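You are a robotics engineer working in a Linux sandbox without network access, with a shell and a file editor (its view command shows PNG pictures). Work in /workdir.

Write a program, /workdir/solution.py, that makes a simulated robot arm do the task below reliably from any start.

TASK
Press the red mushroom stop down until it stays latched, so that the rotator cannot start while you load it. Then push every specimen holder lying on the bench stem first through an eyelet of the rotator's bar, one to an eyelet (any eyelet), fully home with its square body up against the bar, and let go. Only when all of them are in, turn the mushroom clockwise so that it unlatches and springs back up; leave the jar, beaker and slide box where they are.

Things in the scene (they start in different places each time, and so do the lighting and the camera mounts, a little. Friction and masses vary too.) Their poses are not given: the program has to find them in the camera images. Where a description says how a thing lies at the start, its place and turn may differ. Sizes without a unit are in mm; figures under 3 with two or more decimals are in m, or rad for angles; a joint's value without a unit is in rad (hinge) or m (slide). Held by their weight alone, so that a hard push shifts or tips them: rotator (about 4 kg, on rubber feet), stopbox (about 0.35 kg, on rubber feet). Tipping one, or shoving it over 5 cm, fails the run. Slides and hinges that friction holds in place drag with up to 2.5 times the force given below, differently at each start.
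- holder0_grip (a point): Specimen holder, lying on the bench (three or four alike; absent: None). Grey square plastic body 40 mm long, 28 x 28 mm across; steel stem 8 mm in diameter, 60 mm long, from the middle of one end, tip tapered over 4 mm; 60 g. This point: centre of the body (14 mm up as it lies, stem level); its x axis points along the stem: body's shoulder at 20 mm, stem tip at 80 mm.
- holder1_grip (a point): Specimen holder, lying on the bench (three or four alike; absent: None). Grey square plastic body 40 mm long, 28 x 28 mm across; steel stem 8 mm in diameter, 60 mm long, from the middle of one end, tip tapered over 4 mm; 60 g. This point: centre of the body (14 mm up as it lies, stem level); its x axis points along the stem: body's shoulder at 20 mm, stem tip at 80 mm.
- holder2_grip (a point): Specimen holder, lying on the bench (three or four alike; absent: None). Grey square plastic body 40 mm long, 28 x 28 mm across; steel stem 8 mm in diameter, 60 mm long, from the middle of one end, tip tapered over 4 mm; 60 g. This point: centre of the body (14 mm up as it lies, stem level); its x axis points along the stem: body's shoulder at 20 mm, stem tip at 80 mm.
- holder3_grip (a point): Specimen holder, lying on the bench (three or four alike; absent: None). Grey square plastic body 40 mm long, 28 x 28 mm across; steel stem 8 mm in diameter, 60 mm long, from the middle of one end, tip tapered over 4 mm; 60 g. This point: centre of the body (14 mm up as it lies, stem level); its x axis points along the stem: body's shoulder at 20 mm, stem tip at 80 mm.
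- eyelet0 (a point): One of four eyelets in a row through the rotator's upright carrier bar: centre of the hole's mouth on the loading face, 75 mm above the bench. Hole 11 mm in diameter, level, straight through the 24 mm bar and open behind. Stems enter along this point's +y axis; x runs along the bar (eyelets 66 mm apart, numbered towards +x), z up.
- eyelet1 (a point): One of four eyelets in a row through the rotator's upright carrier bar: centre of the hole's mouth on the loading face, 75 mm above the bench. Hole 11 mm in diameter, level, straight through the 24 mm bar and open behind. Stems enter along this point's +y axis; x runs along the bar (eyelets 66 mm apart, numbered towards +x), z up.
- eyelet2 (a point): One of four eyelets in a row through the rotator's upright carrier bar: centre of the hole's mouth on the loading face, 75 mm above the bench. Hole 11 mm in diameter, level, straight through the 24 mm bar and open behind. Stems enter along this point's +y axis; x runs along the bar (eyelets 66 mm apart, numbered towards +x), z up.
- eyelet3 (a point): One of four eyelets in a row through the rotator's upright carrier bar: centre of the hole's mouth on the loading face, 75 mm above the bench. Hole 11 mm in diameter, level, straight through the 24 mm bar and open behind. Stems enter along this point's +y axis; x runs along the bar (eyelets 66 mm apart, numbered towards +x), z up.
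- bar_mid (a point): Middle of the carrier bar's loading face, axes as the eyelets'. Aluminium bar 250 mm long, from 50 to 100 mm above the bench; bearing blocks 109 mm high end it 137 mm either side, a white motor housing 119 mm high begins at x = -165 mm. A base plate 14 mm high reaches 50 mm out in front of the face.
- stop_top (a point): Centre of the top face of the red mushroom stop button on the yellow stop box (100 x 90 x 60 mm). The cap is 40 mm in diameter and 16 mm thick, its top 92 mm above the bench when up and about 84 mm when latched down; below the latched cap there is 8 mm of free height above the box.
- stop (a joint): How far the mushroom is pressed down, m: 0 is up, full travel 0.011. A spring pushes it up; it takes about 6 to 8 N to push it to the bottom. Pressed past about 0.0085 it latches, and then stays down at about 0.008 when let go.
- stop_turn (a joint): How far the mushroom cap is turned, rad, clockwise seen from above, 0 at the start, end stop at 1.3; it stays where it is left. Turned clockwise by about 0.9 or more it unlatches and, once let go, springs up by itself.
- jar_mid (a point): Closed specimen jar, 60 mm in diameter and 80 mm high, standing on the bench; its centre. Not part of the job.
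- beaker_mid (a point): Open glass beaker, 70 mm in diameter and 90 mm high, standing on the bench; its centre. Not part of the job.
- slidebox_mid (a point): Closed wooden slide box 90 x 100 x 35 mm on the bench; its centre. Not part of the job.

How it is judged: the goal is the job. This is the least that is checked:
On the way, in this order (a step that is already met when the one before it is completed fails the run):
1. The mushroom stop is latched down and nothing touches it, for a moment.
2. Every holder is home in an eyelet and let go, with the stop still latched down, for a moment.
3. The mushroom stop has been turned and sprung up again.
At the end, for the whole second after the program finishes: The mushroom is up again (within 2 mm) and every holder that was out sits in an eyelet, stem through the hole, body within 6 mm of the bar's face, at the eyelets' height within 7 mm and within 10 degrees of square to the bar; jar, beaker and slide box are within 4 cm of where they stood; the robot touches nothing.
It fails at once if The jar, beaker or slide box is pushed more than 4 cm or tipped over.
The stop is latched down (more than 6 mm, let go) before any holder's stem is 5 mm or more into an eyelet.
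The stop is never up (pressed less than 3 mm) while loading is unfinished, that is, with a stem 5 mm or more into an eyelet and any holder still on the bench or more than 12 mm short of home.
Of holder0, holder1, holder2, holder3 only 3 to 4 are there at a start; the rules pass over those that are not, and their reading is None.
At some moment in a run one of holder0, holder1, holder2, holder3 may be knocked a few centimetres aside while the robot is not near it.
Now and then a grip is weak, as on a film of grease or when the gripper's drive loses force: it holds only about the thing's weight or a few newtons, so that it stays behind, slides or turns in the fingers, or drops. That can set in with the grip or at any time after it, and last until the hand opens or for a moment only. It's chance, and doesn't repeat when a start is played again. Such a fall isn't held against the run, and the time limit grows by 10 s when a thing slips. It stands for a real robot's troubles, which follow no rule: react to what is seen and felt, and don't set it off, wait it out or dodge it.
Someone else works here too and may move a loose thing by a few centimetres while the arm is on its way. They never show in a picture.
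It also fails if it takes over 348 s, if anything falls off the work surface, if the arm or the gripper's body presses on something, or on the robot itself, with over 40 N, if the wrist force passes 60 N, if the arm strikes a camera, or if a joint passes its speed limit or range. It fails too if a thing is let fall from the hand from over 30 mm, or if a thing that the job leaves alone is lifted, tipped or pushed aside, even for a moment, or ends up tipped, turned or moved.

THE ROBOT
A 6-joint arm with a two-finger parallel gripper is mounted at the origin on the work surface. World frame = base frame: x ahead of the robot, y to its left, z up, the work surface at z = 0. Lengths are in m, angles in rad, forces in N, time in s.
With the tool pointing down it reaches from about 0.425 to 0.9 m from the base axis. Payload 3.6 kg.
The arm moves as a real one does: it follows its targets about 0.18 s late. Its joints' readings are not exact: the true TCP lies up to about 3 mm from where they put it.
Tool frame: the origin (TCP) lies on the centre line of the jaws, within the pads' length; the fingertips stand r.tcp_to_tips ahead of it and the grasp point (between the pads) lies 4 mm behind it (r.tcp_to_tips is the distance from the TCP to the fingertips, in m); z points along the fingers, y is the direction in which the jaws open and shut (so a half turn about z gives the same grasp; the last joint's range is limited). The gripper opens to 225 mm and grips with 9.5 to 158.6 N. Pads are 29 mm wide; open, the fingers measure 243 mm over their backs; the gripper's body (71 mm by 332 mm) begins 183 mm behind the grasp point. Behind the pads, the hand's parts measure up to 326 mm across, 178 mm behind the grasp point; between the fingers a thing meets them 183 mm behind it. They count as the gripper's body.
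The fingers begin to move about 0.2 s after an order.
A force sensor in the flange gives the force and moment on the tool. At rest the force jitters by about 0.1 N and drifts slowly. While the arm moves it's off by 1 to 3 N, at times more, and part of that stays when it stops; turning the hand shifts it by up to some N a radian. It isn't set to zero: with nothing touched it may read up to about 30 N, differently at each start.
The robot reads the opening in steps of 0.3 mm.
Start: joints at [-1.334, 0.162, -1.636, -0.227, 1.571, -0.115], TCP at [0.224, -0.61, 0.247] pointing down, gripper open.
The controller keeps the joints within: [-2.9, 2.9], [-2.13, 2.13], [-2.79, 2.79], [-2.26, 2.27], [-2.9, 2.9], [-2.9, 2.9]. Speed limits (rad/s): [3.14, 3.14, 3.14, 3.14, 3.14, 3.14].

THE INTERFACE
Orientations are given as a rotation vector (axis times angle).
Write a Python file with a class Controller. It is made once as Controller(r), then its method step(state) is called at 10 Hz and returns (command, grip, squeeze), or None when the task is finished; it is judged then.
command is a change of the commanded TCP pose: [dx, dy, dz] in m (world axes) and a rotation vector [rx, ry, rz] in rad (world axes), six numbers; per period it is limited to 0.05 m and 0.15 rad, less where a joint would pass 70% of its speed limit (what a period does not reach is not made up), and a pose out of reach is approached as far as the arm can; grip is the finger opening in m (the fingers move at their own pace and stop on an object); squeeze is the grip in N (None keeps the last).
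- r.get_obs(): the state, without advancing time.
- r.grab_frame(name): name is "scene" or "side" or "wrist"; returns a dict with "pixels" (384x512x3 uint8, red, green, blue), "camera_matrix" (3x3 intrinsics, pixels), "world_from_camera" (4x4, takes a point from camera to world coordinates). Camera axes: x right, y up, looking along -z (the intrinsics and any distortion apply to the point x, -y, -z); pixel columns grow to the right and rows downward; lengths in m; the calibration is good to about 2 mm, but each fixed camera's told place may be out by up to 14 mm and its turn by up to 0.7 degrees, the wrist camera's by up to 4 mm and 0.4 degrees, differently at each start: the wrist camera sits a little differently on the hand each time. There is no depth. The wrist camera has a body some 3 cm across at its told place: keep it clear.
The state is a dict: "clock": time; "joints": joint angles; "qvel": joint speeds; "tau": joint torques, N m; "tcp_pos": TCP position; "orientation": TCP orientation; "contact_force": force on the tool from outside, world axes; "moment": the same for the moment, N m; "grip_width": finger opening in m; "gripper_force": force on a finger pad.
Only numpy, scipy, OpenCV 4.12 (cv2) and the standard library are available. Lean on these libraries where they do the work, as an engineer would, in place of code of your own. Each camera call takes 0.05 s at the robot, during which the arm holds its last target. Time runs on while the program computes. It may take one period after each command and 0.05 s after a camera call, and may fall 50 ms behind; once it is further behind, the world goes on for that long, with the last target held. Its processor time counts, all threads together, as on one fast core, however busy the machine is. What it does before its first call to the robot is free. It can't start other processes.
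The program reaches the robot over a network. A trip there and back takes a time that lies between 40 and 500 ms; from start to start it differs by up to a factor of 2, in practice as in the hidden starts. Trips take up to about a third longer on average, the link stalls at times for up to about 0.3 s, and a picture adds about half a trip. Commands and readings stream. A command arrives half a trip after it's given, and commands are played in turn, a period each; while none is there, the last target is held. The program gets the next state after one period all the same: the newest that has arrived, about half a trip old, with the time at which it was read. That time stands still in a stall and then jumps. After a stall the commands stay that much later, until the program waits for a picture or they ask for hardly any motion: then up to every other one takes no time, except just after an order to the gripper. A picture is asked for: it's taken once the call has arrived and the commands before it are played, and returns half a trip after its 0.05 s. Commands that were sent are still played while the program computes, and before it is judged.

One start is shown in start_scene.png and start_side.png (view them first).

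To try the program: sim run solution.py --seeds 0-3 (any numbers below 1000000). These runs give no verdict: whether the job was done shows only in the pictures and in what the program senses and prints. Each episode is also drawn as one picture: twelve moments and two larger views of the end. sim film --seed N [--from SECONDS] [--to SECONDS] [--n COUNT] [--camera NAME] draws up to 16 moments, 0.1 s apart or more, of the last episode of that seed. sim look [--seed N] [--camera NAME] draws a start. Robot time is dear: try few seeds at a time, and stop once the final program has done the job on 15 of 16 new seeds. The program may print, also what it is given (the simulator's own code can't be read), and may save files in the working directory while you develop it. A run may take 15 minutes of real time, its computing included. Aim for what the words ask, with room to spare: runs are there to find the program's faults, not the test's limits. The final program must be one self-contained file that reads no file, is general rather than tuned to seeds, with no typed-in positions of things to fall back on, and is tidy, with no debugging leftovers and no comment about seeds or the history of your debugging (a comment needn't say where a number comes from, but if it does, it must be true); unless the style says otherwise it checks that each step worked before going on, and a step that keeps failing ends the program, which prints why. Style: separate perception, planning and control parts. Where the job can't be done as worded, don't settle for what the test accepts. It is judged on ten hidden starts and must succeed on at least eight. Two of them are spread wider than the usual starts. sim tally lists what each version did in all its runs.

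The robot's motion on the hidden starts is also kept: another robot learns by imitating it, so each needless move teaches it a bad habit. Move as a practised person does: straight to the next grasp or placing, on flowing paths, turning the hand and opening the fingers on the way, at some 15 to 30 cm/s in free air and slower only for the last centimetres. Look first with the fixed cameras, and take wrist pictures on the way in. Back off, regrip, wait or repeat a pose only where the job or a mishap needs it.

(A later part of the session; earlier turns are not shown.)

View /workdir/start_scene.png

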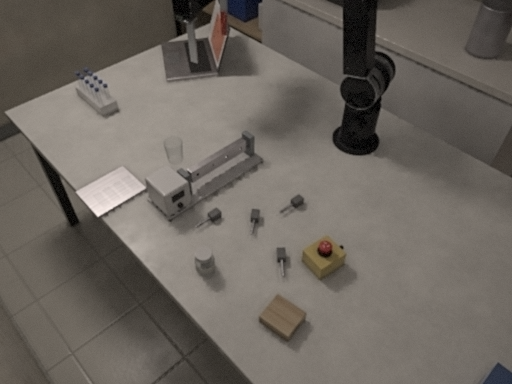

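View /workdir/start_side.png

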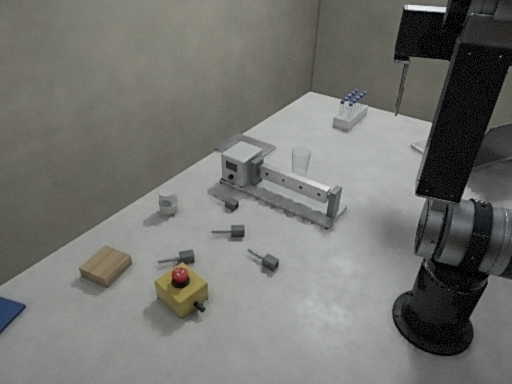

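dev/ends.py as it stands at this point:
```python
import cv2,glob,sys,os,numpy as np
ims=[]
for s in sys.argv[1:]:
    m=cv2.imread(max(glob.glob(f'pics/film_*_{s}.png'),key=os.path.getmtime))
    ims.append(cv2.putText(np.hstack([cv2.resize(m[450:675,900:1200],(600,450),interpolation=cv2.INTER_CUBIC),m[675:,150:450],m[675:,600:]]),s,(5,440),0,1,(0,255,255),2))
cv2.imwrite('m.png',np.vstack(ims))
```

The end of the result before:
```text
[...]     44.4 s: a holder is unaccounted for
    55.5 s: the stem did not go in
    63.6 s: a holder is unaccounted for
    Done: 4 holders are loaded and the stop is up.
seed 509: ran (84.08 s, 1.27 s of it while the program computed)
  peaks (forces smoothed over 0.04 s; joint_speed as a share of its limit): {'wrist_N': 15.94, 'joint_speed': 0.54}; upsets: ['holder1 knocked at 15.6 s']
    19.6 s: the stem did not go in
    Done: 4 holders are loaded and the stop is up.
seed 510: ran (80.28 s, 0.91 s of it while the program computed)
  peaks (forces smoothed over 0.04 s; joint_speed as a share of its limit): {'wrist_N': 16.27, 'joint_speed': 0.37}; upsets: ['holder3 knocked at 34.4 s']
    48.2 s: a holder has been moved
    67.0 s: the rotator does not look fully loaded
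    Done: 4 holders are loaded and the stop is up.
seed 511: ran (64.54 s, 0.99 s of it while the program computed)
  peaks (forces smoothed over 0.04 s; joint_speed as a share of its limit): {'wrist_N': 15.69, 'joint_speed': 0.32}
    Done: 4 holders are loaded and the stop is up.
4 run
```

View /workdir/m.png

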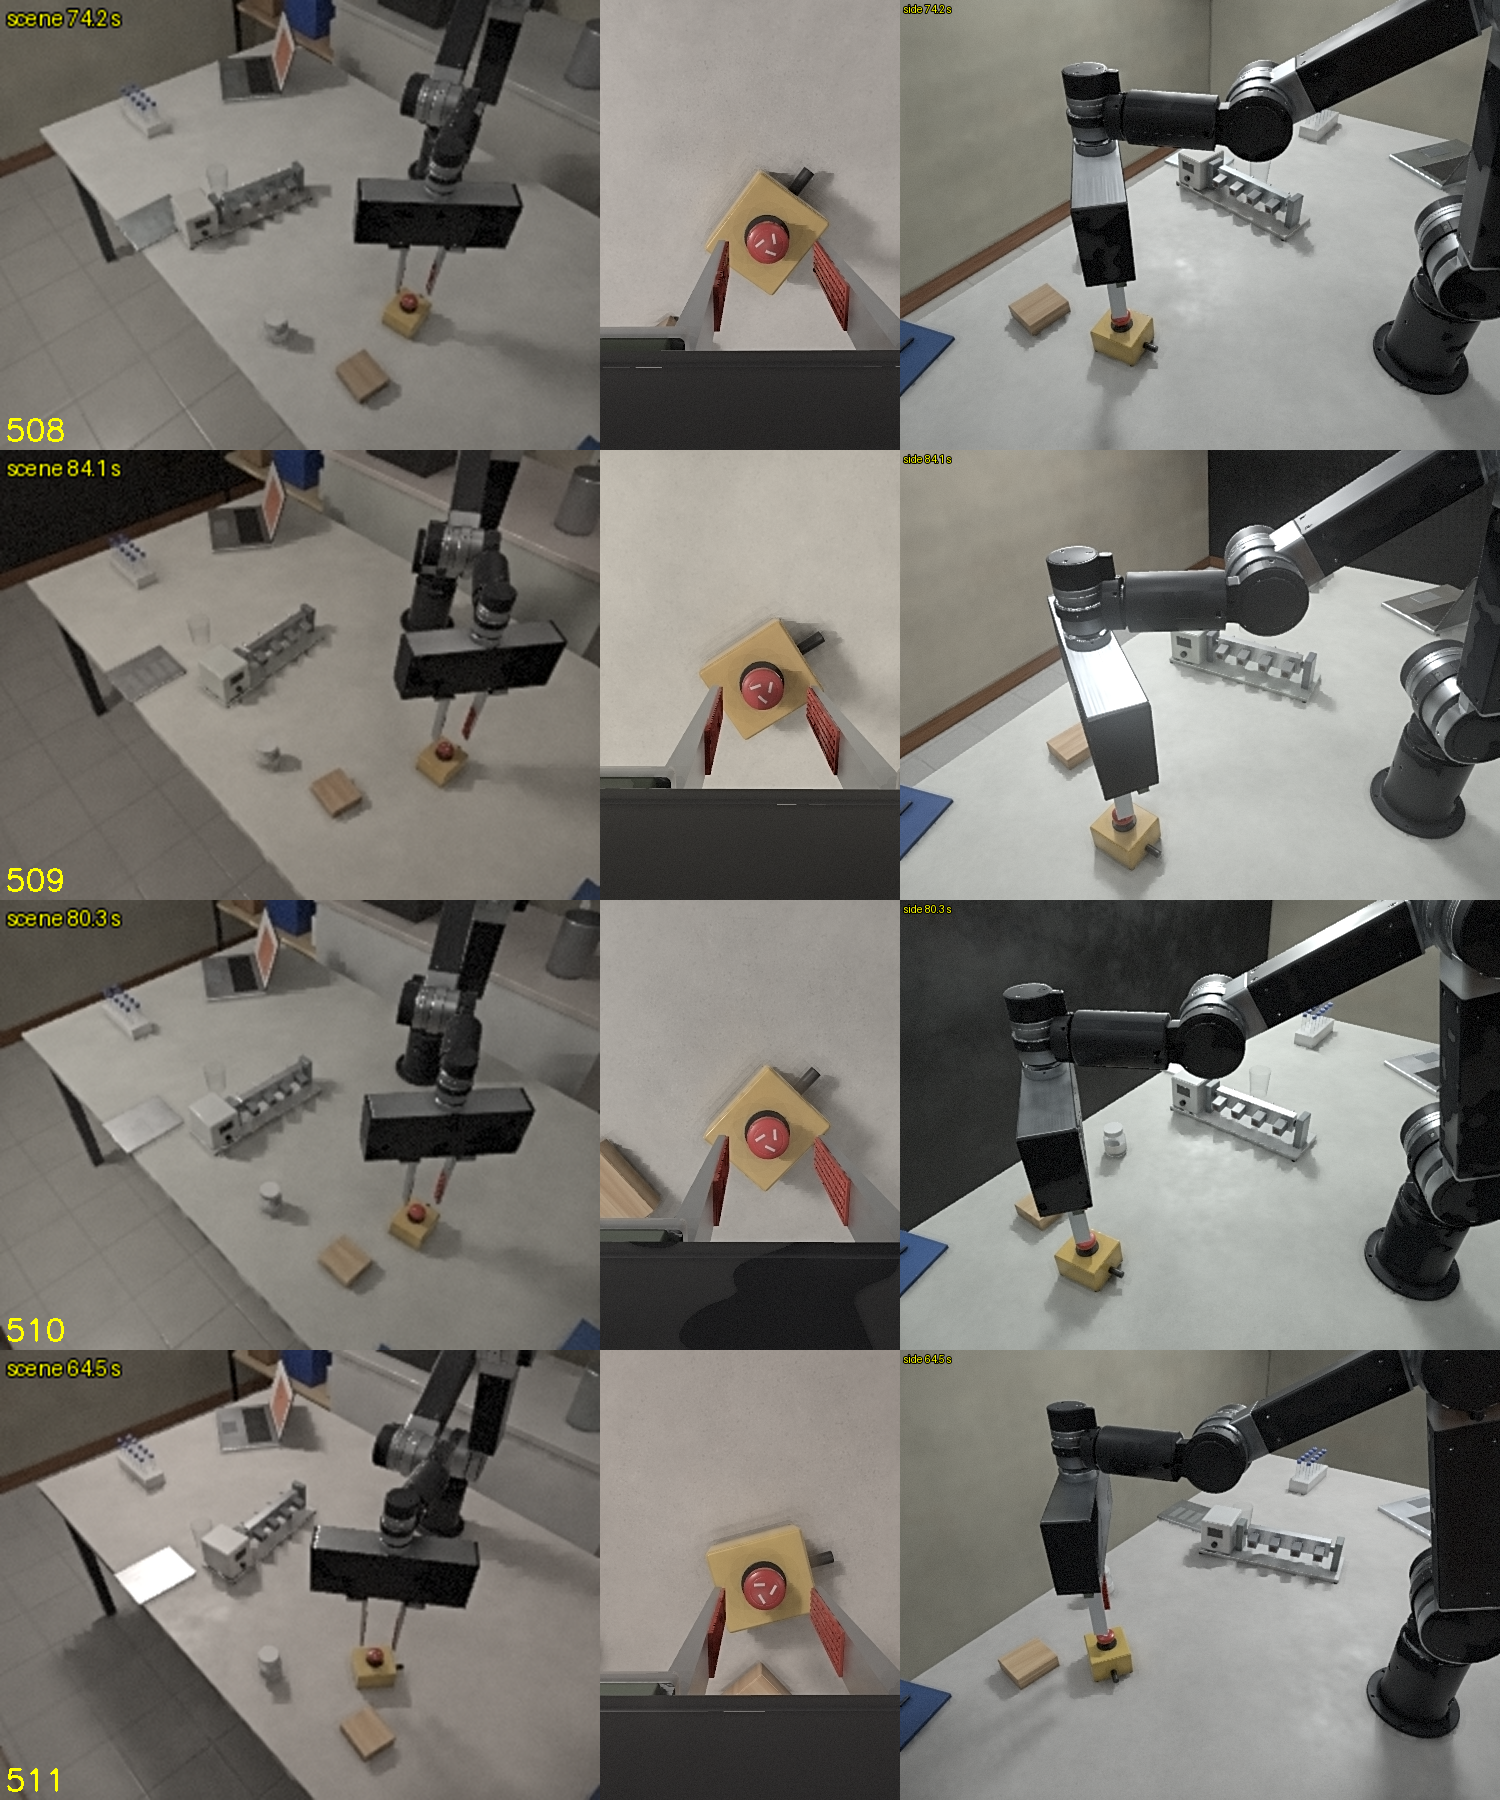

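```bash
cd /workdir && sim run solution.py --seeds 512-515 | grep -v "printed:\|drawn" && python3 dev/ends.py 512 513 514 515; sim tally | tail -16; md5sum solution.py
```

View /workdir/m.png

```text
seed 512: ran (81.24 s, 0.59 s of it while the program computed)
  peaks (forces smoothed over 0.04 s; joint_speed as a share of its limit): {'wrist_N': 28.38, 'joint_speed': 0.49}; upsets: ['holder1 knocked at 47.9 s']
    60.5 s: a holder is not fully home
    66.3 s: a holder is not fully home
    Done: 4 holders are loaded and the stop is up.
seed 513: ran (65.73 s, 0.59 s of it while the program computed)
  peaks (forces smoothed over 0.04 s; joint_speed as a share of its limit): {'wrist_N': 13.93, 'joint_speed': 0.34}; upsets: ['stopbox was moved 31 mm at 6.3 s']
    Done: 4 holders are loaded and the stop is up.
seed 514: ran (57.78 s, 0.7 s of it while the program computed)
  peaks (forces smoothed over 0.04 s; joint_speed as a share of its limit): {'wrist_N': 11.67, 'joint_speed': 0.43}
    Done: 3 holders are loaded and the stop is up.
seed 515: ran (62.68 s, 1.02 s of it while the program computed)
  peaks (forces smoothed over 0.04 s; joint_speed as a share of its limit): {'wrist_N': 10.86, 'joint_speed': 0.4}; upsets: ['holder1 knocked at 32.9 s']
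    25.7 s: the holder slipped out of the fingers
    Done: 3 holders are loaded and the stop is up.
4 run
versions 1-11: 50 runs
version 12, dev/try.py: 2 runs, on seeds 100-101; peak wrist force 20 N, highest fall 67 mm, largest shift of a thing to be left alone 0 mm
version 13, dev/try.py: 4 runs, on seeds 104-107; peak wrist force 16 N, highest fall 1 mm, largest shift of a thing to be left alone 0 mm
version 14, dev/try.py: 1 runs, on seeds 104; peak wrist force 13 N, highest fall 35 mm, largest shift of a thing to be left alone 0 mm
version 15, solution.py: 4 runs, on seeds 200-203; peak wrist force 16 N, highest fall 1 mm, largest shift of a thing to be left alone 0 mm
version 16, dev/try.py: 2 runs, on seeds 202-203; peak wrist force 13 N, highest fall 1 mm, largest shift of a thing to be left alone 0 mm
version 17, solution.py: 4 runs, on seeds 300-303; peak wrist force 18 N, highest fall 2 mm, largest shift of a thing to be left alone 0 mm
version 18, dev/try.py: 2 runs, on seeds 301,303; peak wrist force 18 N, highest fall 1 mm, largest shift of a thing to be left alone 0 mm
version 19, solution.py: 8 runs, on seeds 400-407; peak wrist force 21 N, highest fall 2 mm, largest shift of a thing to be left alone 0 mm
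version 20, dev/try.py: 3 runs, on seeds 400,406-407; peak wrist force 14 N, highest fall 1 mm, largest shift of a thing to be left alone 0 mm
version 21, dev/try.py: 1 runs, on seeds 406; peak wrist force 16 N, highest fall 2 mm, largest shift of a thing to be left alone 0 mm
version 22, dev/try.py: 1 runs, on seeds 407; peak wrist force 14 N, highest fall 1 mm, largest shift of a thing to be left alone 0 mm
version 23, solution.py as it stands: 16 runs, on seeds 500-515; peak wrist force 28 N, highest fall 34 mm, largest shift of a thing to be left alone 0 mm
b052ebe4e9090173e5ab3b886234f22e  solution.py
```

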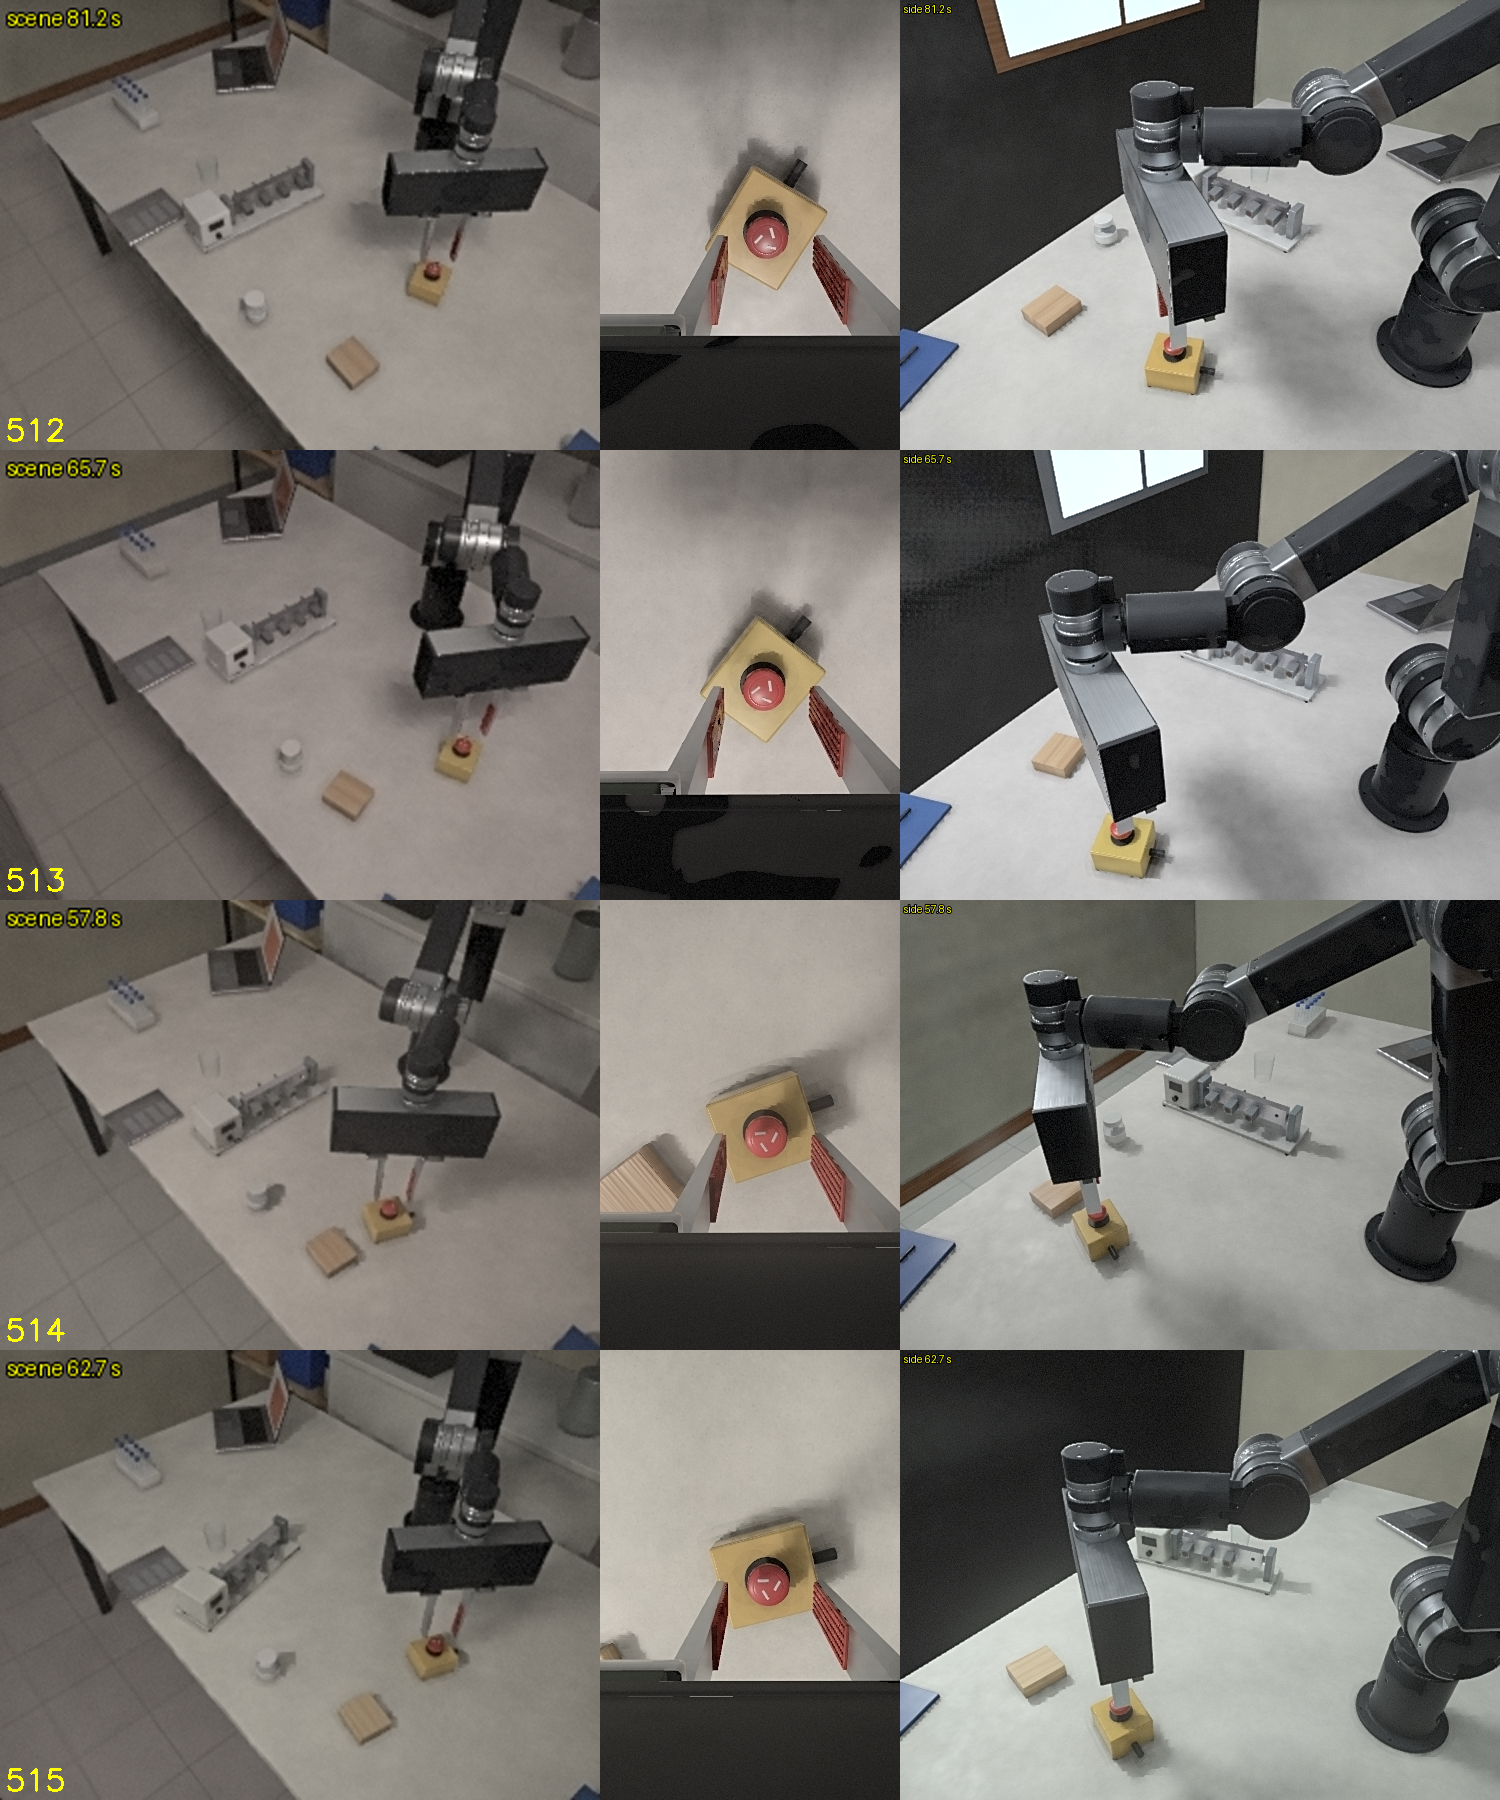

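```bash
cd /workdir; md5sum solution.py; sim tally | tail -15; grep -n "def lay_down" -A45 solution.py; sim film --seed 509 --from 20 --to 28 --n 16 --camera side
```

```text
b052ebe4e9090173e5ab3b886234f22e  solution.py
versions 1-11: 50 runs
version 12, dev/try.py: 2 runs, on seeds 100-101; peak wrist force 20 N, highest fall 67 mm, largest shift of a thing to be left alone 0 mm
version 13, dev/try.py: 4 runs, on seeds 104-107; peak wrist force 16 N, highest fall 1 mm, largest shift of a thing to be left alone 0 mm
version 14, dev/try.py: 1 runs, on seeds 104; peak wrist force 13 N, highest fall 35 mm, largest shift of a thing to be left alone 0 mm
version 15, solution.py: 4 runs, on seeds 200-203; peak wrist force 16 N, highest fall 1 mm, largest shift of a thing to be left alone 0 mm
version 16, dev/try.py: 2 runs, on seeds 202-203; peak wrist force 13 N, highest fall 1 mm, largest shift of a thing to be left alone 0 mm
version 17, solution.py: 4 runs, on seeds 300-303; peak wrist force 18 N, highest fall 2 mm, largest shift of a thing to be left alone 0 mm
version 18, dev/try.py: 2 runs, on seeds 301,303; peak wrist force 18 N, highest fall 1 mm, largest shift of a thing to be left alone 0 mm
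version 19, solution.py: 8 runs, on seeds 400-407; peak wrist force 21 N, highest fall 2 mm, largest shift of a thing to be left alone 0 mm
version 20, dev/try.py: 3 runs, on seeds 400,406-407; peak wrist force 14 N, highest fall 1 mm, largest shift of a thing to be left alone 0 mm
version 21, dev/try.py: 1 runs, on seeds 406; peak wrist force 16 N, highest fall 2 mm, largest shift of a thing to be left alone 0 mm
version 22, dev/try.py: 1 runs, on seeds 407; peak wrist force 14 N, highest fall 1 mm, largest shift of a thing to be left alone 0 mm
version 23, solution.py as it stands: 16 runs, on seeds 500-515; peak wrist force 28 N, highest fall 34 mm, largest shift of a thing to be left alone 0 mm
1544:    def lay_down(self, grasp, place, draw):
1545-        """Lower the holder until it lies on the bench, drawing it back so that a hanging stem trails."""
1546-        arm, hand = self.arm, grasp.hand(self.bench.resting(place))
1547-        start = at_height(grasp.hand(shifted(place, x=draw)), 105 * MM)
1548-        push = Push(arm, start, [0, 0, -1])
1549-        arm.squeeze = LIGHT_SQUEEZE
1550-        if (yield from arm.move(Waypoint(overhead(start), blend=20 * MM), Waypoint(start, NEAR_SPEED),
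1551-                                Waypoint(hand + (start - hand) * 0.15, 0.04), Waypoint(hand + UP * MM, 0.02),
1552-                                until=lambda: push.exceeds(10))):
1553-            yield from arm.wait(0.1)
1554-        yield from arm.grip(Grasp.opening)
1555-
1556-
1557-class Controller:
1558-    def __init__(self, r):
1559-        self.steps = Job(r).run()
1560-
1561-    def step(self, state):
1562-        try:
1563-            return next(self.steps, None)
1564-        except Failure as failure:
1565-            print(f"Giving up: {failure}.")
1566-            return None
picture: /workdir/pics/part_10_509.png
```

View /workdir/pics/part_10_509.png

```bash
cd /workdir; cat dev/part2.py | sed -n 1,420p
```

```bash
cd /workdir; cat dev/part2.py | sed -n 420,900p
```

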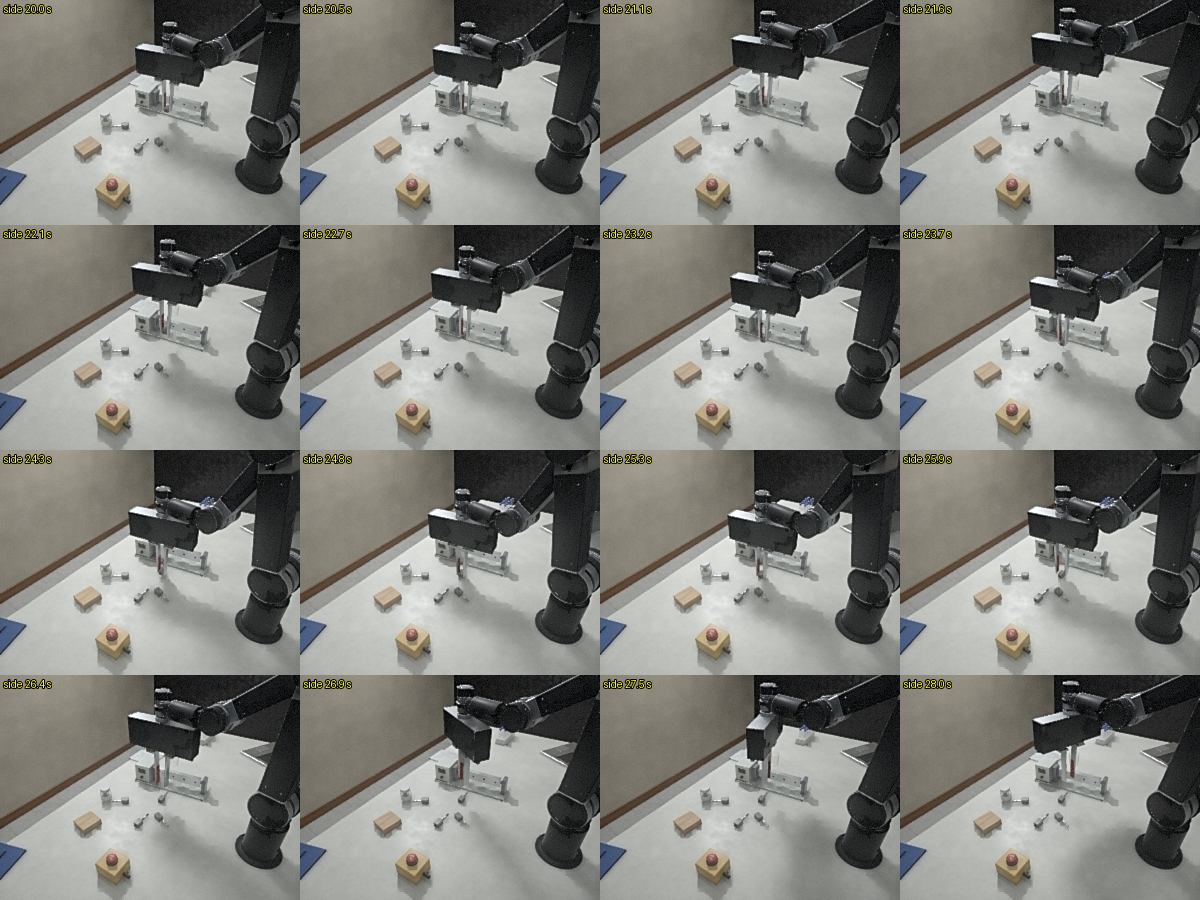

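```text

# ======================================================================================
# Planning
# ======================================================================================

PERIOD = 0.1
FREE_SPEED, NEAR_SPEED, YAW_RATE = 0.28, 0.16, 1.25
ACCELERATION, CORNER_ACCELERATION = 0.6, 1.2
TRAVEL_HEIGHT = 135 * MM  # of the TCP: a held holder clears everything on the bench
GRASP_RISE = 1 * MM       # of the TCP above the centre of a body
WRIST_RANGE = 2.75        # of the last joint, with a margin
DROOP_NOISE = 0.018       # rad by which a level stem can seem to droop
BACKWARD_COST = 3.2       # rad of turning that it is worth to have the camera on the stem's side


@dataclass
class Waypoint:
    pose: np.ndarray
    speed: float = FREE_SPEED  # on the way to it
    blend: float = 0.0         # the corner is rounded from this far before it


def plan_path(start, waypoints):
    """Poses, one a period, from rest to rest through the waypoints with rounded corners."""
    metric = np.array([1, 1, 1, FREE_SPEED / YAW_RATE])
    knots = [start * metric] + [waypoint.pose * metric for waypoint in waypoints]
    points, limits = [knots[0]], [0.0]
    for waypoint, before, corner, after in zip(waypoints, knots, knots[1:], knots[2:] + knots[-1:]):
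        entry = corner + unit(before - corner) * min(waypoint.blend, np.linalg.norm(points[-1] - corner))
        leave = corner + unit(after - corner) * min(waypoint.blend, 0.6 * np.linalg.norm(after - corner))
        for a, b, c in ((points[-1], (points[-1] + entry) / 2, entry), (entry, corner, leave)):
            length = np.linalg.norm(b - a) + np.linalg.norm(c - b)
            if length > 0.01 * MM:
                u = np.linspace(0, 1, 3 + int(length / (0.5 * MM)))[1:, None]
                points += list((1 - u) ** 2 * a + 2 * u * (1 - u) * b + u ** 2 * c)
                limits += [waypoint.speed] * len(u)
    if len(points) < 3:
        return []
    points = np.array(points)
    steps = np.diff(points, axis=0)
    lengths, heading = np.linalg.norm(steps, axis=1) + 1e-9, unit(steps)
    share = np.maximum(np.linalg.norm(heading[:, :3], axis=1), np.abs(heading[:, 3])) + 1e-9
    curvature = np.linalg.norm(np.diff(heading, axis=0), axis=1) / lengths[1:] + 1e-9
    squared = np.minimum((limits[1:] / share)[:-1] ** 2, CORNER_ACCELERATION / curvature)
    squared, gain = np.pad(squared, 1), 2 * ACCELERATION * np.append(0, np.cumsum(lengths))
    squared = np.minimum(np.minimum.accumulate(squared - gain) + gain,
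                         np.minimum.accumulate((squared + gain)[::-1])[::-1] - gain)
    speeds = np.sqrt(np.maximum(squared, 0))
    times = np.append(0, np.cumsum(2 * lengths / (speeds[1:] + speeds[:-1] + 1e-6)))
    ticks = np.linspace(0, times[-1], int(np.ceil(times[-1] / PERIOD)) + 1)[1:]
    return np.column_stack([np.interp(ticks, times, axis) for axis in points.T]) / metric


def wrist_place(point):
    """Where the wrist is from the shoulder, outward and up, with the TCP at a point."""
    return np.array([np.sqrt(point[0] ** 2 + point[1] ** 2 - ARM_OFFSET ** 2), point[2]]) + WRIST_FROM_TCP


def lowest_height(point):
    """How low the TCP can go at a place; near the base the folded elbow limits it."""
    return np.sqrt(max(ELBOW_FOLDED ** 2 - wrist_place(point)[0] ** 2, 0)) - WRIST_FROM_TCP[1]


def lift_off(hand):
    """A first small rise that leaves the elbow still: it sticks, and a holder would scrape the bench."""
    outward, up = unit(wrist_place(hand)) * 8 * MM
    return hand + UP * outward - np.append(turn(arm_bearing(hand))[:, 0], 0) * up


def reachable(pose):
    """The same pose with its yaw counted the way the last joint has to turn."""
    bearing = arm_bearing(pose)
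    return np.append(pose[:3], bearing + wrap(pose[3] - bearing))


def with_yaw_near(point, yaw, clockwise_room=0.0):
    """A pose at a point, as near to a yaw as the last joint allows."""
    bearing = arm_bearing(point)
    return np.append(point[:3], np.clip(yaw, bearing - WRIST_RANGE + clockwise_room, bearing + WRIST_RANGE))


def overhead(pose, setback=0.0):
    """Above a pose, set back so that the fingers don't hide the place from the wrist camera."""
    return at_height(shifted(pose, x=-setback), TRAVEL_HEIGHT)


@dataclass
class Grasp:
    """Where the hand is on a holder, in the holder's axes."""
    backward: bool  # the stem points away from the wrist camera's side
    along: float = -2 * MM
    rise: float = GRASP_RISE
    opening: float = 44 * MM
    across: float = 0.0
    droop: float = 0.0  # of the stem, rad

    def hand(self, holder):
        return reachable(shifted(holder, self.along, self.across, self.rise, np.pi * self.backward))

    def holder(self, hand):
        return shifted(shifted(hand, yaw=np.pi * self.backward), -self.along, -self.across, -self.rise)

    def corrected(self, slip):
        """The grasp as measured, so that it puts the stem's tip where it is meant to be."""
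        if self.backward:  # the tip is out of sight
            return replace(self, along=self.along - slip[0])
        return replace(self, along=self.along - slip[0], across=self.across - slip[1] - STEM_TIP * slip[3],
                       droop=max(0.0, slip[4] - DROOP_NOISE))


def choose_side(holder, seat, hand_yaw):
    """Of the two ways round to grasp a holder, the one that turns the hand least."""
    def turning(grasp):
        pick, place = grasp.hand(holder), grasp.hand(seat)
        if max(abs(pose[3] - arm_bearing(pose)) for pose in (pick, place)) > WRIST_RANGE:
            return np.inf
        return abs(pick[3] - hand_yaw) + abs(place[3] - pick[3]) + BACKWARD_COST * grasp.backward

    return min(Grasp(False), Grasp(True), key=turning)


def plan_grasp(bench, holder, eyelet, hand, tips):
    """The deepest, most central grasp that leaves the fingers room; None if there is none."""
    backward = choose_side(holder, seat_pose(bench.rotator, eyelet), hand[3]).backward
    obstacles = bench.obstacles(holder)
    for rise, along, opening in product((GRASP_RISE, 12 * MM, 16 * MM), np.array([-2, -9, -16]) * MM,
                                        np.array([44, 39, 35]) * MM):
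        fingers = [[along + x, side * (opening / 2 + y), rise - tips] for side in (-1, 1)
                   for x in np.linspace(-PAD_HALF, PAD_HALF, 7) for y in np.linspace(0, FINGER_THICKNESS, 3)]
        if (holder[2] + rise > lowest_height(shifted(holder, x=along))
                and clearance(to_world(holder, fingers), obstacles) > opening / 2 - BODY_HALF - 1.5 * MM):
            return Grasp(backward, along, rise, opening)
    return None


def assign_eyelets(holders, seats):
    """An eyelet for each holder, as (holder index, eyelet) pairs: short trips, well within reach."""
    eyelets = list(seats)
    cramped = [max(0, REACH[0] - np.hypot(*shifted(seats[e], x=-STEM_TIP)[:2])) for e in eyelets]
    cost = [[apart(holder, seats[e]) + 5 * c for e, c in zip(eyelets, cramped)] for holder in holders]
    return [(i, eyelets[j]) for i, j in zip(*linear_sum_assignment(cost))]


def plan_next_load(bench, hand, tips):
    """The nearest holder that there is room to grasp: its index, its eyelet and the grasp.

    A forward grasp is kept for last, since the wrist camera then sees how all the holders sit.
    """
    holders = bench.holders
    seats = {e: seat_pose(bench.rotator, e) for e in range(len(EYELET_X)) if e not in bench.shortfalls}
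    options = [(i, e, plan_grasp(bench, holders[i], e, hand, tips)) for i, e in assign_eyelets(holders, seats)]
    forward = [i for i, _, grasp in options if grasp and not grasp.backward]
    i, e, grasp = min(options, key=lambda option: (option[2] is None, forward == [option[0]],
                                                   apart(holders[option[0]], hand)))
    return i, e, grasp or choose_side(holders[i], seats[e], hand[3])


def parking_place(bench, hand):
    """A free place before the rotator, near the hand, to lay a holder down on; or None."""
    obstacles = holder_boxes(bench.holders) + [(bench.stop, STOP_BOX)]
    places = [shifted(at_height(bench.rotator, 0), x, -150 * MM, BODY_HALF, np.pi / 2)
              for x in np.linspace(EYELET_X[0], EYELET_X[-1], 7)]
    swept = [[x, 0, -BODY_HALF] for x in np.linspace(-SHOULDER, STEM_TIP + 20 * MM, 13)]
    free = [place for place in places if clearance(to_world(place, swept), obstacles) > 40 * MM
            and np.hypot(*place[:2]) > REACH[0] - 0.04]
    return min(free, key=lambda place: apart(place, hand), default=None)


# ======================================================================================
# Control
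# ======================================================================================

LIGHT_SQUEEZE, HOLDER_SQUEEZE, CAP_SQUEEZE = 9.5, 18.0, 30.0
BLOCKED_FORCE = 6.0
CAP_OPENING = 70 * MM
UNLATCH_TURN, FURTHER_TURN = 1.15, 0.52  # the latter when the cap may be part of the way to its end stop
AIM_TRIM = [-0.7, -0.1]  # mm across and up, against the usual side force on a stem in an eyelet
AIM_OFFSETS = (np.array([[0, 0], [0, 2], [0, 0], [0, -2], [2, 0], [-2, 0]]) + AIM_TRIM) * MM  # tried in turn
ATTEMPTS, MOST_MISHAPS = 4, 14


class Arm:
    """Streams targets to the robot. Methods that take time are generators, one step a period."""

    def __init__(self, robot):
        self.robot = robot
        self.target = pose_of(rigid(self.state["orientation"], self.position))
        self.opening, self.squeeze = self.width, HOLDER_SQUEEZE
        self.exit = []  # waypoints that lead clear of the last contact; the next move starts with them

    @property
    def state(self):
        return self.robot.get_obs()

    @property
    def position(self):
        return self.state["tcp_pos"]

    @property
    def width(self):
        return self.state["grip_width"]

    def fingers_empty(self):
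        return self.width < 2 * BODY_HALF - 5 * MM

    def command(self, pose):
        pose = at_height(pose, max(pose[2], lowest_height(pose)))
        change, self.target = pose - self.target, pose
        return np.array([*change[:3], 0, 0, change[3]]), self.opening, self.squeeze

    def move(self, *waypoints, until=lambda: False):
        """Follow waypoints; returns False if `until` came true on the way."""
        waypoints, self.exit = self.exit + list(waypoints), []
        for pose in plan_path(self.target, waypoints):
            if until():
                return False
            yield self.command(pose)
        return True

    def travel(self, pose, opening=None, until=lambda: False):
        """Rise to the travelling height and flow on to a pose, setting the fingers once clear."""
        def on_the_way():
            if opening is not None and self.target[2] > TRAVEL_HEIGHT - 10 * MM:
                self.opening = opening
            return until()

        low = self.exit[-1].pose if self.exit else self.target
        climb = TRAVEL_HEIGHT - low[2]
        rise = [Waypoint(overhead(low), 0.22, min(45 * MM, 0.6 * climb))] if climb > 5 * MM else []
        on_the_way()
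        return (yield from self.move(*rise, Waypoint(pose), until=on_the_way))

    def wait(self, seconds, until=lambda: False):
        """Hold the target; returns True as soon as `until` comes true."""
        for _ in range(round(seconds / PERIOD)):
            if until():
                return True
            yield self.command(self.target)
        return until()

    def grip(self, opening, seconds=0.4, squeeze=None):
        self.opening, self.squeeze = opening, squeeze or self.squeeze
        yield from self.wait(seconds)

    def resynchronise(self, tolerance):
        """At a stop in free air: if the arm is off its target, take its place at rest as the target."""
        def on_target():
            return np.linalg.norm(self.position - self.target[:3]) < tolerance

        if not (yield from self.wait(1.5, on_target)):
            self.target = reachable(pose_of(rigid(self.state["orientation"], self.position)))


class Push:
    """Depth and opposing force of a straight push. The force is zeroed until contact is near."""

    def __init__(self, arm, origin, direction):
        self.arm, self.origin, self.direction = arm, origin[:3], np.asarray(direction)
        self.free = []
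        self.history = []  # (depth beyond the origin, force)

    def read(self):
        state = self.arm.state
        depth = (state["tcp_pos"] - self.origin) @ self.direction
        force = -state["contact_force"] @ self.direction
        if depth < -4 * MM or not self.free:
            self.free = self.free[-2:] + [force]
        self.history.append((depth, 0.0 if depth < -4 * MM else force - np.median(self.free)))
        return self.history[-1]

    def exceeds(self, force):
        return self.read()[1] > force

    def onset(self, force):
        """The depth at which the force first rose above a level."""
        first = next(i for i, (_, felt) in enumerate(self.history) if felt > force)
        return (self.history[first - 1][0] + self.history[first][0]) / 2

    def way_back(self):
        """The history from the deepest point on."""
        return self.history[np.argmax([depth for depth, _ in self.history]):]


class Job:
    """The steps of the job, each with its check and its way to recover."""

    def __init__(self, robot):
        self.arm, self.cameras, self.tips = Arm(robot), Cameras(robot), robot.tcp_to_tips
        self.bench = Bench(self.cameras)
        self.misses = 0  # of the eyelet by the stem, since the last holder went in
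        self.mishaps = 0

    def run(self):
        bench = self.bench
        bench.look_around()
        rough = bench.rotator
        yield from self.survey_rotator(opening=0.0)
        bench.align_fixed_cameras(rough)
        yield from self.latch_stop()
        yield from self.load_holders()
        yield from self.grip_cap()
        while not bench.looks_loaded():
            self.mishap("the rotator does not look fully loaded")
            yield from self.arm.grip(CAP_OPENING)
            yield from self.take_stock()
            false_alarm = bench.loaded()
            yield from self.load_holders()
            yield from self.grip_cap()
            if false_alarm:
                break
        yield from self.release_stop()
        print(f"Done: {len(bench.shortfalls)} holders are loaded and the stop is up.")

    def mishap(self, what):
        print(f"{self.arm.state['clock']:.1f} s: {what}")
        self.mishaps += 1
        if self.mishaps > MOST_MISHAPS:
            raise Failure(f"too many mishaps, the last: {what}")

    # ---- Looking ----

    def survey_rotator(self, opening):
        """Measure the rotator with the wrist camera; returns the view."""
        bench = self.bench
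        for _ in range(ATTEMPTS):
            above = shifted(at_height(bench.rotator, 0), 0, -100 * MM, 160 * MM, np.pi / 2)
            yield from self.arm.travel(reachable(above), opening)
            view = self.cameras.wrist()
            pose, support = find_rotator(view, bench.rotator)
            if support > 0.45:
                bench.rotator = pose
                return view
            self.mishap("the rotator is not where it was seen")
            bench.spot_rotator_anew()
        raise Failure("the rotator cannot be measured")

    def take_stock(self):
        """With an empty hand, find out anew which holders are in the eyelets and which are not."""
        self.bench.recount((yield from self.survey_rotator(Grasp.opening)))
        yield from self.arm.resynchronise(2 * MM)

    def search_bench(self):
        """Look for a lost holder from several places before the rotator, until one is found."""
        bench = self.bench
        for x, y in np.array([[0, -220], [-150, -220], [-150, -420], [50, -420]]) * MM:
            above = shifted(at_height(bench.rotator, 0), x, y, 200 * MM, np.pi / 2)
            yield from self.arm.travel(reachable(above), Grasp.opening)
            bench.holders = (bench.holders_from_above(bench.hide_fixtures(self.cameras.wrist()))
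                             or bench.holders_from_afar(self.cameras.fixed()))
            yield from self.arm.resynchronise(3 * MM)
            if bench.holders:
                return
        if len(bench.shortfalls) < bench.proven:
            raise Failure("a holder is nowhere to be seen")
        bench.count = bench.proven

    # ---- The stop ----

    def look_at_stop(self, yaw, setback, opening):
        """Go above the stop and measure it with the wrist camera."""
        bench = self.bench
        for _ in range(ATTEMPTS):
            above = overhead(with_yaw_near(bench.stop, yaw, UNLATCH_TURN), setback)
            yield from self.arm.travel(above, opening)
            seen = measure_stop(self.cameras.wrist())
            if seen is not None:
                bench.stop = seen[0]
                return
            self.mishap("the stop is not where it was seen")
            bench.spot_stop_anew()
            setback += 25 * MM
        raise Failure("the stop cannot be measured")

    def latch_stop(self):
        bench = self.bench
        yaw = self.arm.target[3]
        if bench.holders:
            index, _, grasp = plan_next_load(bench, np.append(bench.stop[:3], yaw), self.tips)
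            yaw = grasp.hand(bench.holders[index])[3]
        for _ in range(ATTEMPTS):
            yield from self.look_at_stop(yaw, 50 * MM, 0.0)
            if (yield from self.press(np.array([*bench.stop[:2], CAP_UP + self.tips, self.arm.target[3]]))):
                return
            self.mishap("the stop did not latch")
        raise Failure("the stop does not latch")

    def press(self, touch):
        """Press the cap to the bottom with the closed fingers; returns whether it stayed down."""
        arm, push = self.arm, Push(self.arm, touch, [0, 0, -1])
        yield from arm.move(Waypoint(touch + UP * 22 * MM, NEAR_SPEED, 25 * MM),
                            Waypoint(touch + UP * 5 * MM, NEAR_SPEED),
                            Waypoint(touch - UP * 11 * MM, 0.012), until=lambda: push.exceeds(2.2))
        if not (yield from arm.wait(1.2, lambda: push.exceeds(2.2))):
            return False
        top = push.onset(2.2)
        if top > 6.5 * MM:  # met at the latched height
            return True
        self.bench.level = -top
        yield from arm.move(Waypoint(touch - UP * (top + CAP_TRAVEL), 0.012), until=lambda: push.exceeds(20))
        yield from arm.wait(0.2, lambda: push.exceeds(20))
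        yield from arm.move(Waypoint(touch - UP * (top - 3 * MM), 0.018), until=lambda: push.exceeds(np.inf))
        yield from arm.wait(1.5, lambda: push.read()[0] < push.way_back()[0][0] - 4.5 * MM)
        spring = [force for depth, force in push.way_back() if top + MM < depth < top + 7.5 * MM]
        return push.way_back()[0][0] > top + 8.5 * MM and min(spring, default=0) < 1.8

    def grip_cap(self):
        """Take the latched cap between the fingers; they are still closing when this returns."""
        arm = self.arm
        yield from self.look_at_stop(arm.target[3], 0.0, CAP_OPENING)
        yield from arm.resynchronise(4 * MM)
        hold = np.array([*self.bench.stop[:2], self.bench.level + CAP_LATCHED - 13 * MM + self.tips, arm.target[3]])
        yield from arm.move(Waypoint(hold + UP * 45 * MM, NEAR_SPEED, 20 * MM),
                            Waypoint(hold + UP * 18 * MM, NEAR_SPEED), Waypoint(hold, 0.06))
        yield from arm.grip(0.0, 0.3, CAP_SQUEEZE)

    def release_stop(self):
        """Turn the gripped cap clockwise, let go, and see that it has sprung up."""
        arm = self.arm
        for attempt in range(ATTEMPTS):
            if attempt:
```

```text
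            if attempt:
                self.mishap("the stop did not spring up")
                yield from self.grip_cap()
            yield from arm.wait(1.5, lambda: arm.state["gripper_force"] > 5)
            if abs(arm.width - 2 * CAP_RADIUS) < 4 * MM:
                pressed = arm.target - UP * 3.3 * MM  # bearing down keeps the light box from turning along
                turned = shifted(pressed, yaw=-FURTHER_TURN if attempt else -UNLATCH_TURN)
                yield from arm.move(Waypoint(pressed, 0.02), Waypoint(turned, 0.2))
            yield from arm.grip(CAP_OPENING)
            yield from arm.move(Waypoint(overhead(arm.target), NEAR_SPEED))
            seen = measure_stop(self.cameras.wrist())
            if seen is not None and seen[1] > (CAP_UP + CAP_LATCHED) / 2:
                return
        raise Failure("the stop does not unlatch")

    # ---- The holders ----

    def load_holders(self):
        bench = self.bench
        while not bench.loaded():
            if bench.short_eyelets():
                self.mishap("a holder is not fully home")
                yield from self.reseat(bench.short_eyelets()[0])
            elif bench.holders and not bench.doubt:
                yield from self.load_next()
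            else:
                self.mishap("a holder is unaccounted for")
                bench.phantoms = []
                yield from self.take_stock()
                if not bench.holders and len(bench.shortfalls) < bench.count:
                    yield from self.search_bench()

    def load_next(self):
        """Try to bring one holder from the bench into an eyelet."""
        bench = self.bench
        index, eyelet, grasp = plan_next_load(bench, self.arm.target, self.tips)
        if not (yield from self.look_at_holder(index, grasp)):
            return
        grasp = plan_grasp(bench, bench.holders[index], eyelet, self.arm.target, self.tips)
        if grasp is None:
            self.mishap("there is no room for the fingers beside a holder")
            return
        holder = bench.holders.pop(index)
        yield from self.pick_up(holder, grasp)
        if not (yield from self.carry_and_insert(grasp, eyelet)):
            yield from self.free_hand(grasp, holder)

    def look_at_holder(self, index, grasp):
        """Go above a holder and measure it; returns whether it can be grasped from there."""
        bench = self.bench
        guess = bench.holders[index]
        yield from self.arm.travel(overhead(grasp.hand(guess), 30 * MM), grasp.opening)
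        view = self.cameras.wrist()
        pose = bench.find_holder(view, guess)
        if pose is None:
            self.mishap("a holder is not where it was seen")
            bench.phantoms.append(guess)
            bench.holders = bench.holders_from_afar(self.cameras.fixed())
            return False
        bench.holders[index] = pose
        if apart(pose, guess) > (70 * MM if in_plain_view(view, pose) else 15 * MM):
            self.mishap("a holder has been moved")
            return False
        return True

    def pick_up(self, holder, grasp):
        """Grip a holder, and plan the way up with it, out from under the bar if need be."""
        arm, hand = self.arm, grasp.hand(holder)
        arm.opening = grasp.opening
        yield from arm.resynchronise(7 * MM)
        yield from arm.move(Waypoint(at_height(hand, TRAVEL_HEIGHT - 15 * MM), blend=30 * MM),
                            Waypoint(hand + UP * 25 * MM, 0.2), Waypoint(hand, 0.08))
        yield from arm.grip(0.0, 0.5, HOLDER_SQUEEZE)
        under_bar = to_local(self.bench.rotator, to_world(holder, [STEM_TIP, 0, 0]))[1] + 20 * MM
        arm.exit = [Waypoint(lift_off(hand), NEAR_SPEED, 3 * MM)]
        if under_bar > 0:
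            arm.exit.append(Waypoint(lift_off(hand) - self.bench.inward * (under_bar + 20 * MM), 0.08, 10 * MM))

    def carry_and_insert(self, grasp, eyelet):
        """Carry the held holder to an eyelet, push it home and let go; returns whether that worked."""
        arm, bench = self.arm, self.bench
        for _ in range(1 if grasp.backward else 2):  # held backward, a drooping stem can't be seen
            before = grasp.hand(shifted(seat_pose(bench.rotator, eyelet), x=-82 * MM))
            if not (yield from arm.travel(overhead(before), until=arm.fingers_empty)):
                self.mishap("the holder slipped out of the fingers")
                return False
            bench.note_holder_in_hand()
            view = self.cameras.wrist()
            held = self.measure_grasp(view, grasp, SAG - 0.02)
            if held is None or held.along > SHOULDER - PAD_HALF - 2 * MM:
                self.mishap("the holder has shifted in the fingers")
                return False
            if not grasp.backward:  # the other way round, the hand hides most of the rotator
                bench.update_rotator(view)
                bench.check_seated(view)
            if (yield from self.insert(held, eyelet)):
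                return True
            self.mishap("the stem did not go in")
            self.misses += 1
            if self.misses == len(AIM_OFFSETS):
                raise Failure("no stem will go into the eyelet")
        return False

    @staticmethod
    def measure_grasp(view, grasp, most_tilt):
        """The grasp as the wrist camera sees it, or None if the holder is not level in the fingers."""
        slip, support = measure_slip(view, grasp.holder(view.hand))
        recognised = support > (0.4 if grasp.backward else 0.55)
        return grasp.corrected(slip) if recognised and abs(slip[4]) < most_tilt else None

    def thread(self, mouth):
        """Feel the stem's tip into an eyelet; returns whether it went in.

        The path slows to a crawl just inside, so that a blocked stem hardly shoves the rotator.
        A force that passes at once is only the tip brushing the rim.
        """
        inward = self.bench.inward
        push = Push(self.arm, mouth, inward[:3])

        def entered():
            depth, force = push.read()
            return depth > 2.8 * MM and force < BLOCKED_FORCE

        def decided():
            return entered() or all(force > BLOCKED_FORCE for _, force in push.history[-4:])

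        if (yield from self.arm.move(
                Waypoint(mouth - inward * 18 * MM, NEAR_SPEED, 10 * MM), Waypoint(mouth - inward * 7 * MM, 0.04),
                Waypoint(mouth + inward * 4 * MM, 0.02), Waypoint(mouth + inward * 7 * MM, 0.002), until=decided)):
            yield from self.arm.wait(1.0, decided)
        return entered()

    def slide_home(self, contact, home, speed, lead_in=()):
        """Push on from `contact` until the bar is felt; returns how far short of `home`, and if felt."""
        arm, inward = self.arm, self.bench.inward
        push, full = Push(arm, contact, inward[:3]), (home - contact) @ inward

        def resisted():
            depth, force = push.read()
            return force > (3.5 if depth > full - 2 * MM else 9)

        felt = not (yield from arm.move(*lead_in, Waypoint(home - inward * 3.5 * MM, speed), Waypoint(home, 0.012),
                                        Waypoint(home + inward * 3.5 * MM, 0.002), until=resisted))
        felt = felt or (yield from arm.wait(0.7, resisted))
        return full - push.read()[0], felt

    def insert(self, grasp, eyelet):
        """Thread the stem, slide the holder home and let go; or plan the way out and return False."""
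        arm, bench, inward = self.arm, self.bench, self.bench.inward
        level = grasp.hand(shifted(seat_pose(bench.rotator, eyelet), 0, *AIM_OFFSETS[self.misses]))
        home = level + UP * grasp.droop * (SHOULDER + BAR[1, 1] / 2)
        mouth = level + UP * grasp.droop * STEM_TIP - inward * (STEM_TIP - SHOULDER)
        short, felt = np.inf, False
        if (yield from self.thread(mouth)):
            short, felt = yield from self.slide_home(mouth, home, 0.08 if grasp.droop < 0.02 else 0.03)
        if short > 7 * MM or arm.fingers_empty() or not (
                felt or self.measure_grasp(self.cameras.wrist(), grasp, 2 * SAG)):
            arm.exit = [Waypoint(mouth - inward * 10 * MM, 0.07), Waypoint(mouth - inward * 22 * MM, 0.05)]
            return False
        bench.shortfalls[eyelet], self.misses = 0.0, 0
        yield from arm.move(Waypoint(home - inward * (short + 0.4 * MM)))  # let go under load, it would spring back
        yield from arm.grip(Grasp.opening, 0.3)
        if not felt or short > 3.5 * MM or not bench.holders:
            yield from self.inspect_load(grasp, eyelet)
        return True

    def inspect_load(self, grasp, eyelet):
        """Having let go of a holder, see that it and the others are home."""
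        if grasp.backward:
            yield from self.take_stock()
            return
        yield from self.arm.wait(0.2)
        view = self.cameras.wrist()
        self.bench.update_rotator(view, search=False)
        if eyelet not in self.bench.check_seated(view):
            self.bench.doubt = True

    def reseat(self, eyelet):
        """Nudge a holder that sits short in its eyelet home with the closed fingers."""
        arm, bench, inward = self.arm, self.bench, self.bench.inward
        seat, shortfall = seat_pose(bench.rotator, eyelet), bench.shortfalls[eyelet]
        behind = Grasp(False, along=-(SHOULDER + 3.5 * MM + PAD_HALF), rise=-4 * MM)
        home, contact = behind.hand(seat), behind.hand(shifted(seat, x=-shortfall, z=-SAG * shortfall))
        yield from arm.travel(overhead(contact - inward * 20 * MM), 0.0)
        yield from arm.resynchronise(4 * MM)
        yield from arm.wait(1.5, arm.fingers_empty)
        yield from self.slide_home(contact, home, 0.025, [Waypoint(contact - inward * 20 * MM, NEAR_SPEED, 10 * MM),
                                                          Waypoint(contact - inward * 6 * MM, 0.05)])
        arm.exit = [Waypoint(home - inward * 12 * MM, 0.04, 4 * MM)]
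        bench.nudged.add(eyelet)
        yield from self.take_stock()

    def free_hand(self, grasp, origin):
        """After a mishap, lay down whatever is still in the fingers, and look for the holder anew."""
        arm, bench = self.arm, self.bench
        at_rotator = bool(arm.exit) or self.misses > 0
        yield from arm.travel(overhead(arm.exit[-1].pose if arm.exit else arm.target))
        yield from arm.resynchronise(3 * MM)
        if arm.width > STEM_RADIUS:
            place = parking_place(bench, arm.target)
            yield from self.lay_down(grasp, origin if place is None else place, 0.0 if place is None else 50 * MM)
            guess = grasp.holder(arm.target)
        else:
            guess = origin if apart(arm.target, origin) < 0.1 else grasp.holder(arm.target)
        if at_rotator:
            yield from self.take_stock()
        else:
            bench.holders.append(bench.resting(guess))

    def lay_down(self, grasp, place, draw):
        """Lower the holder until it lies on the bench, drawing it back so that a hanging stem trails."""
        arm, hand = self.arm, grasp.hand(self.bench.resting(place))
        start = at_height(grasp.hand(shifted(place, x=draw)), 105 * MM)
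        push = Push(arm, start, [0, 0, -1])
        arm.squeeze = LIGHT_SQUEEZE
        if (yield from arm.move(Waypoint(overhead(start), blend=20 * MM), Waypoint(start, NEAR_SPEED),
                                Waypoint(hand + (start - hand) * 0.15, 0.04), Waypoint(hand + UP * MM, 0.02),
                                until=lambda: push.exceeds(10))):
            yield from arm.wait(0.1)
        yield from arm.grip(Grasp.opening)


class Controller:
    def __init__(self, r):
        self.steps = Job(r).run()

    def step(self, state):
        try:
            return next(self.steps, None)
        except Failure as failure:
            print(f"Giving up: {failure}.")
            return None
```

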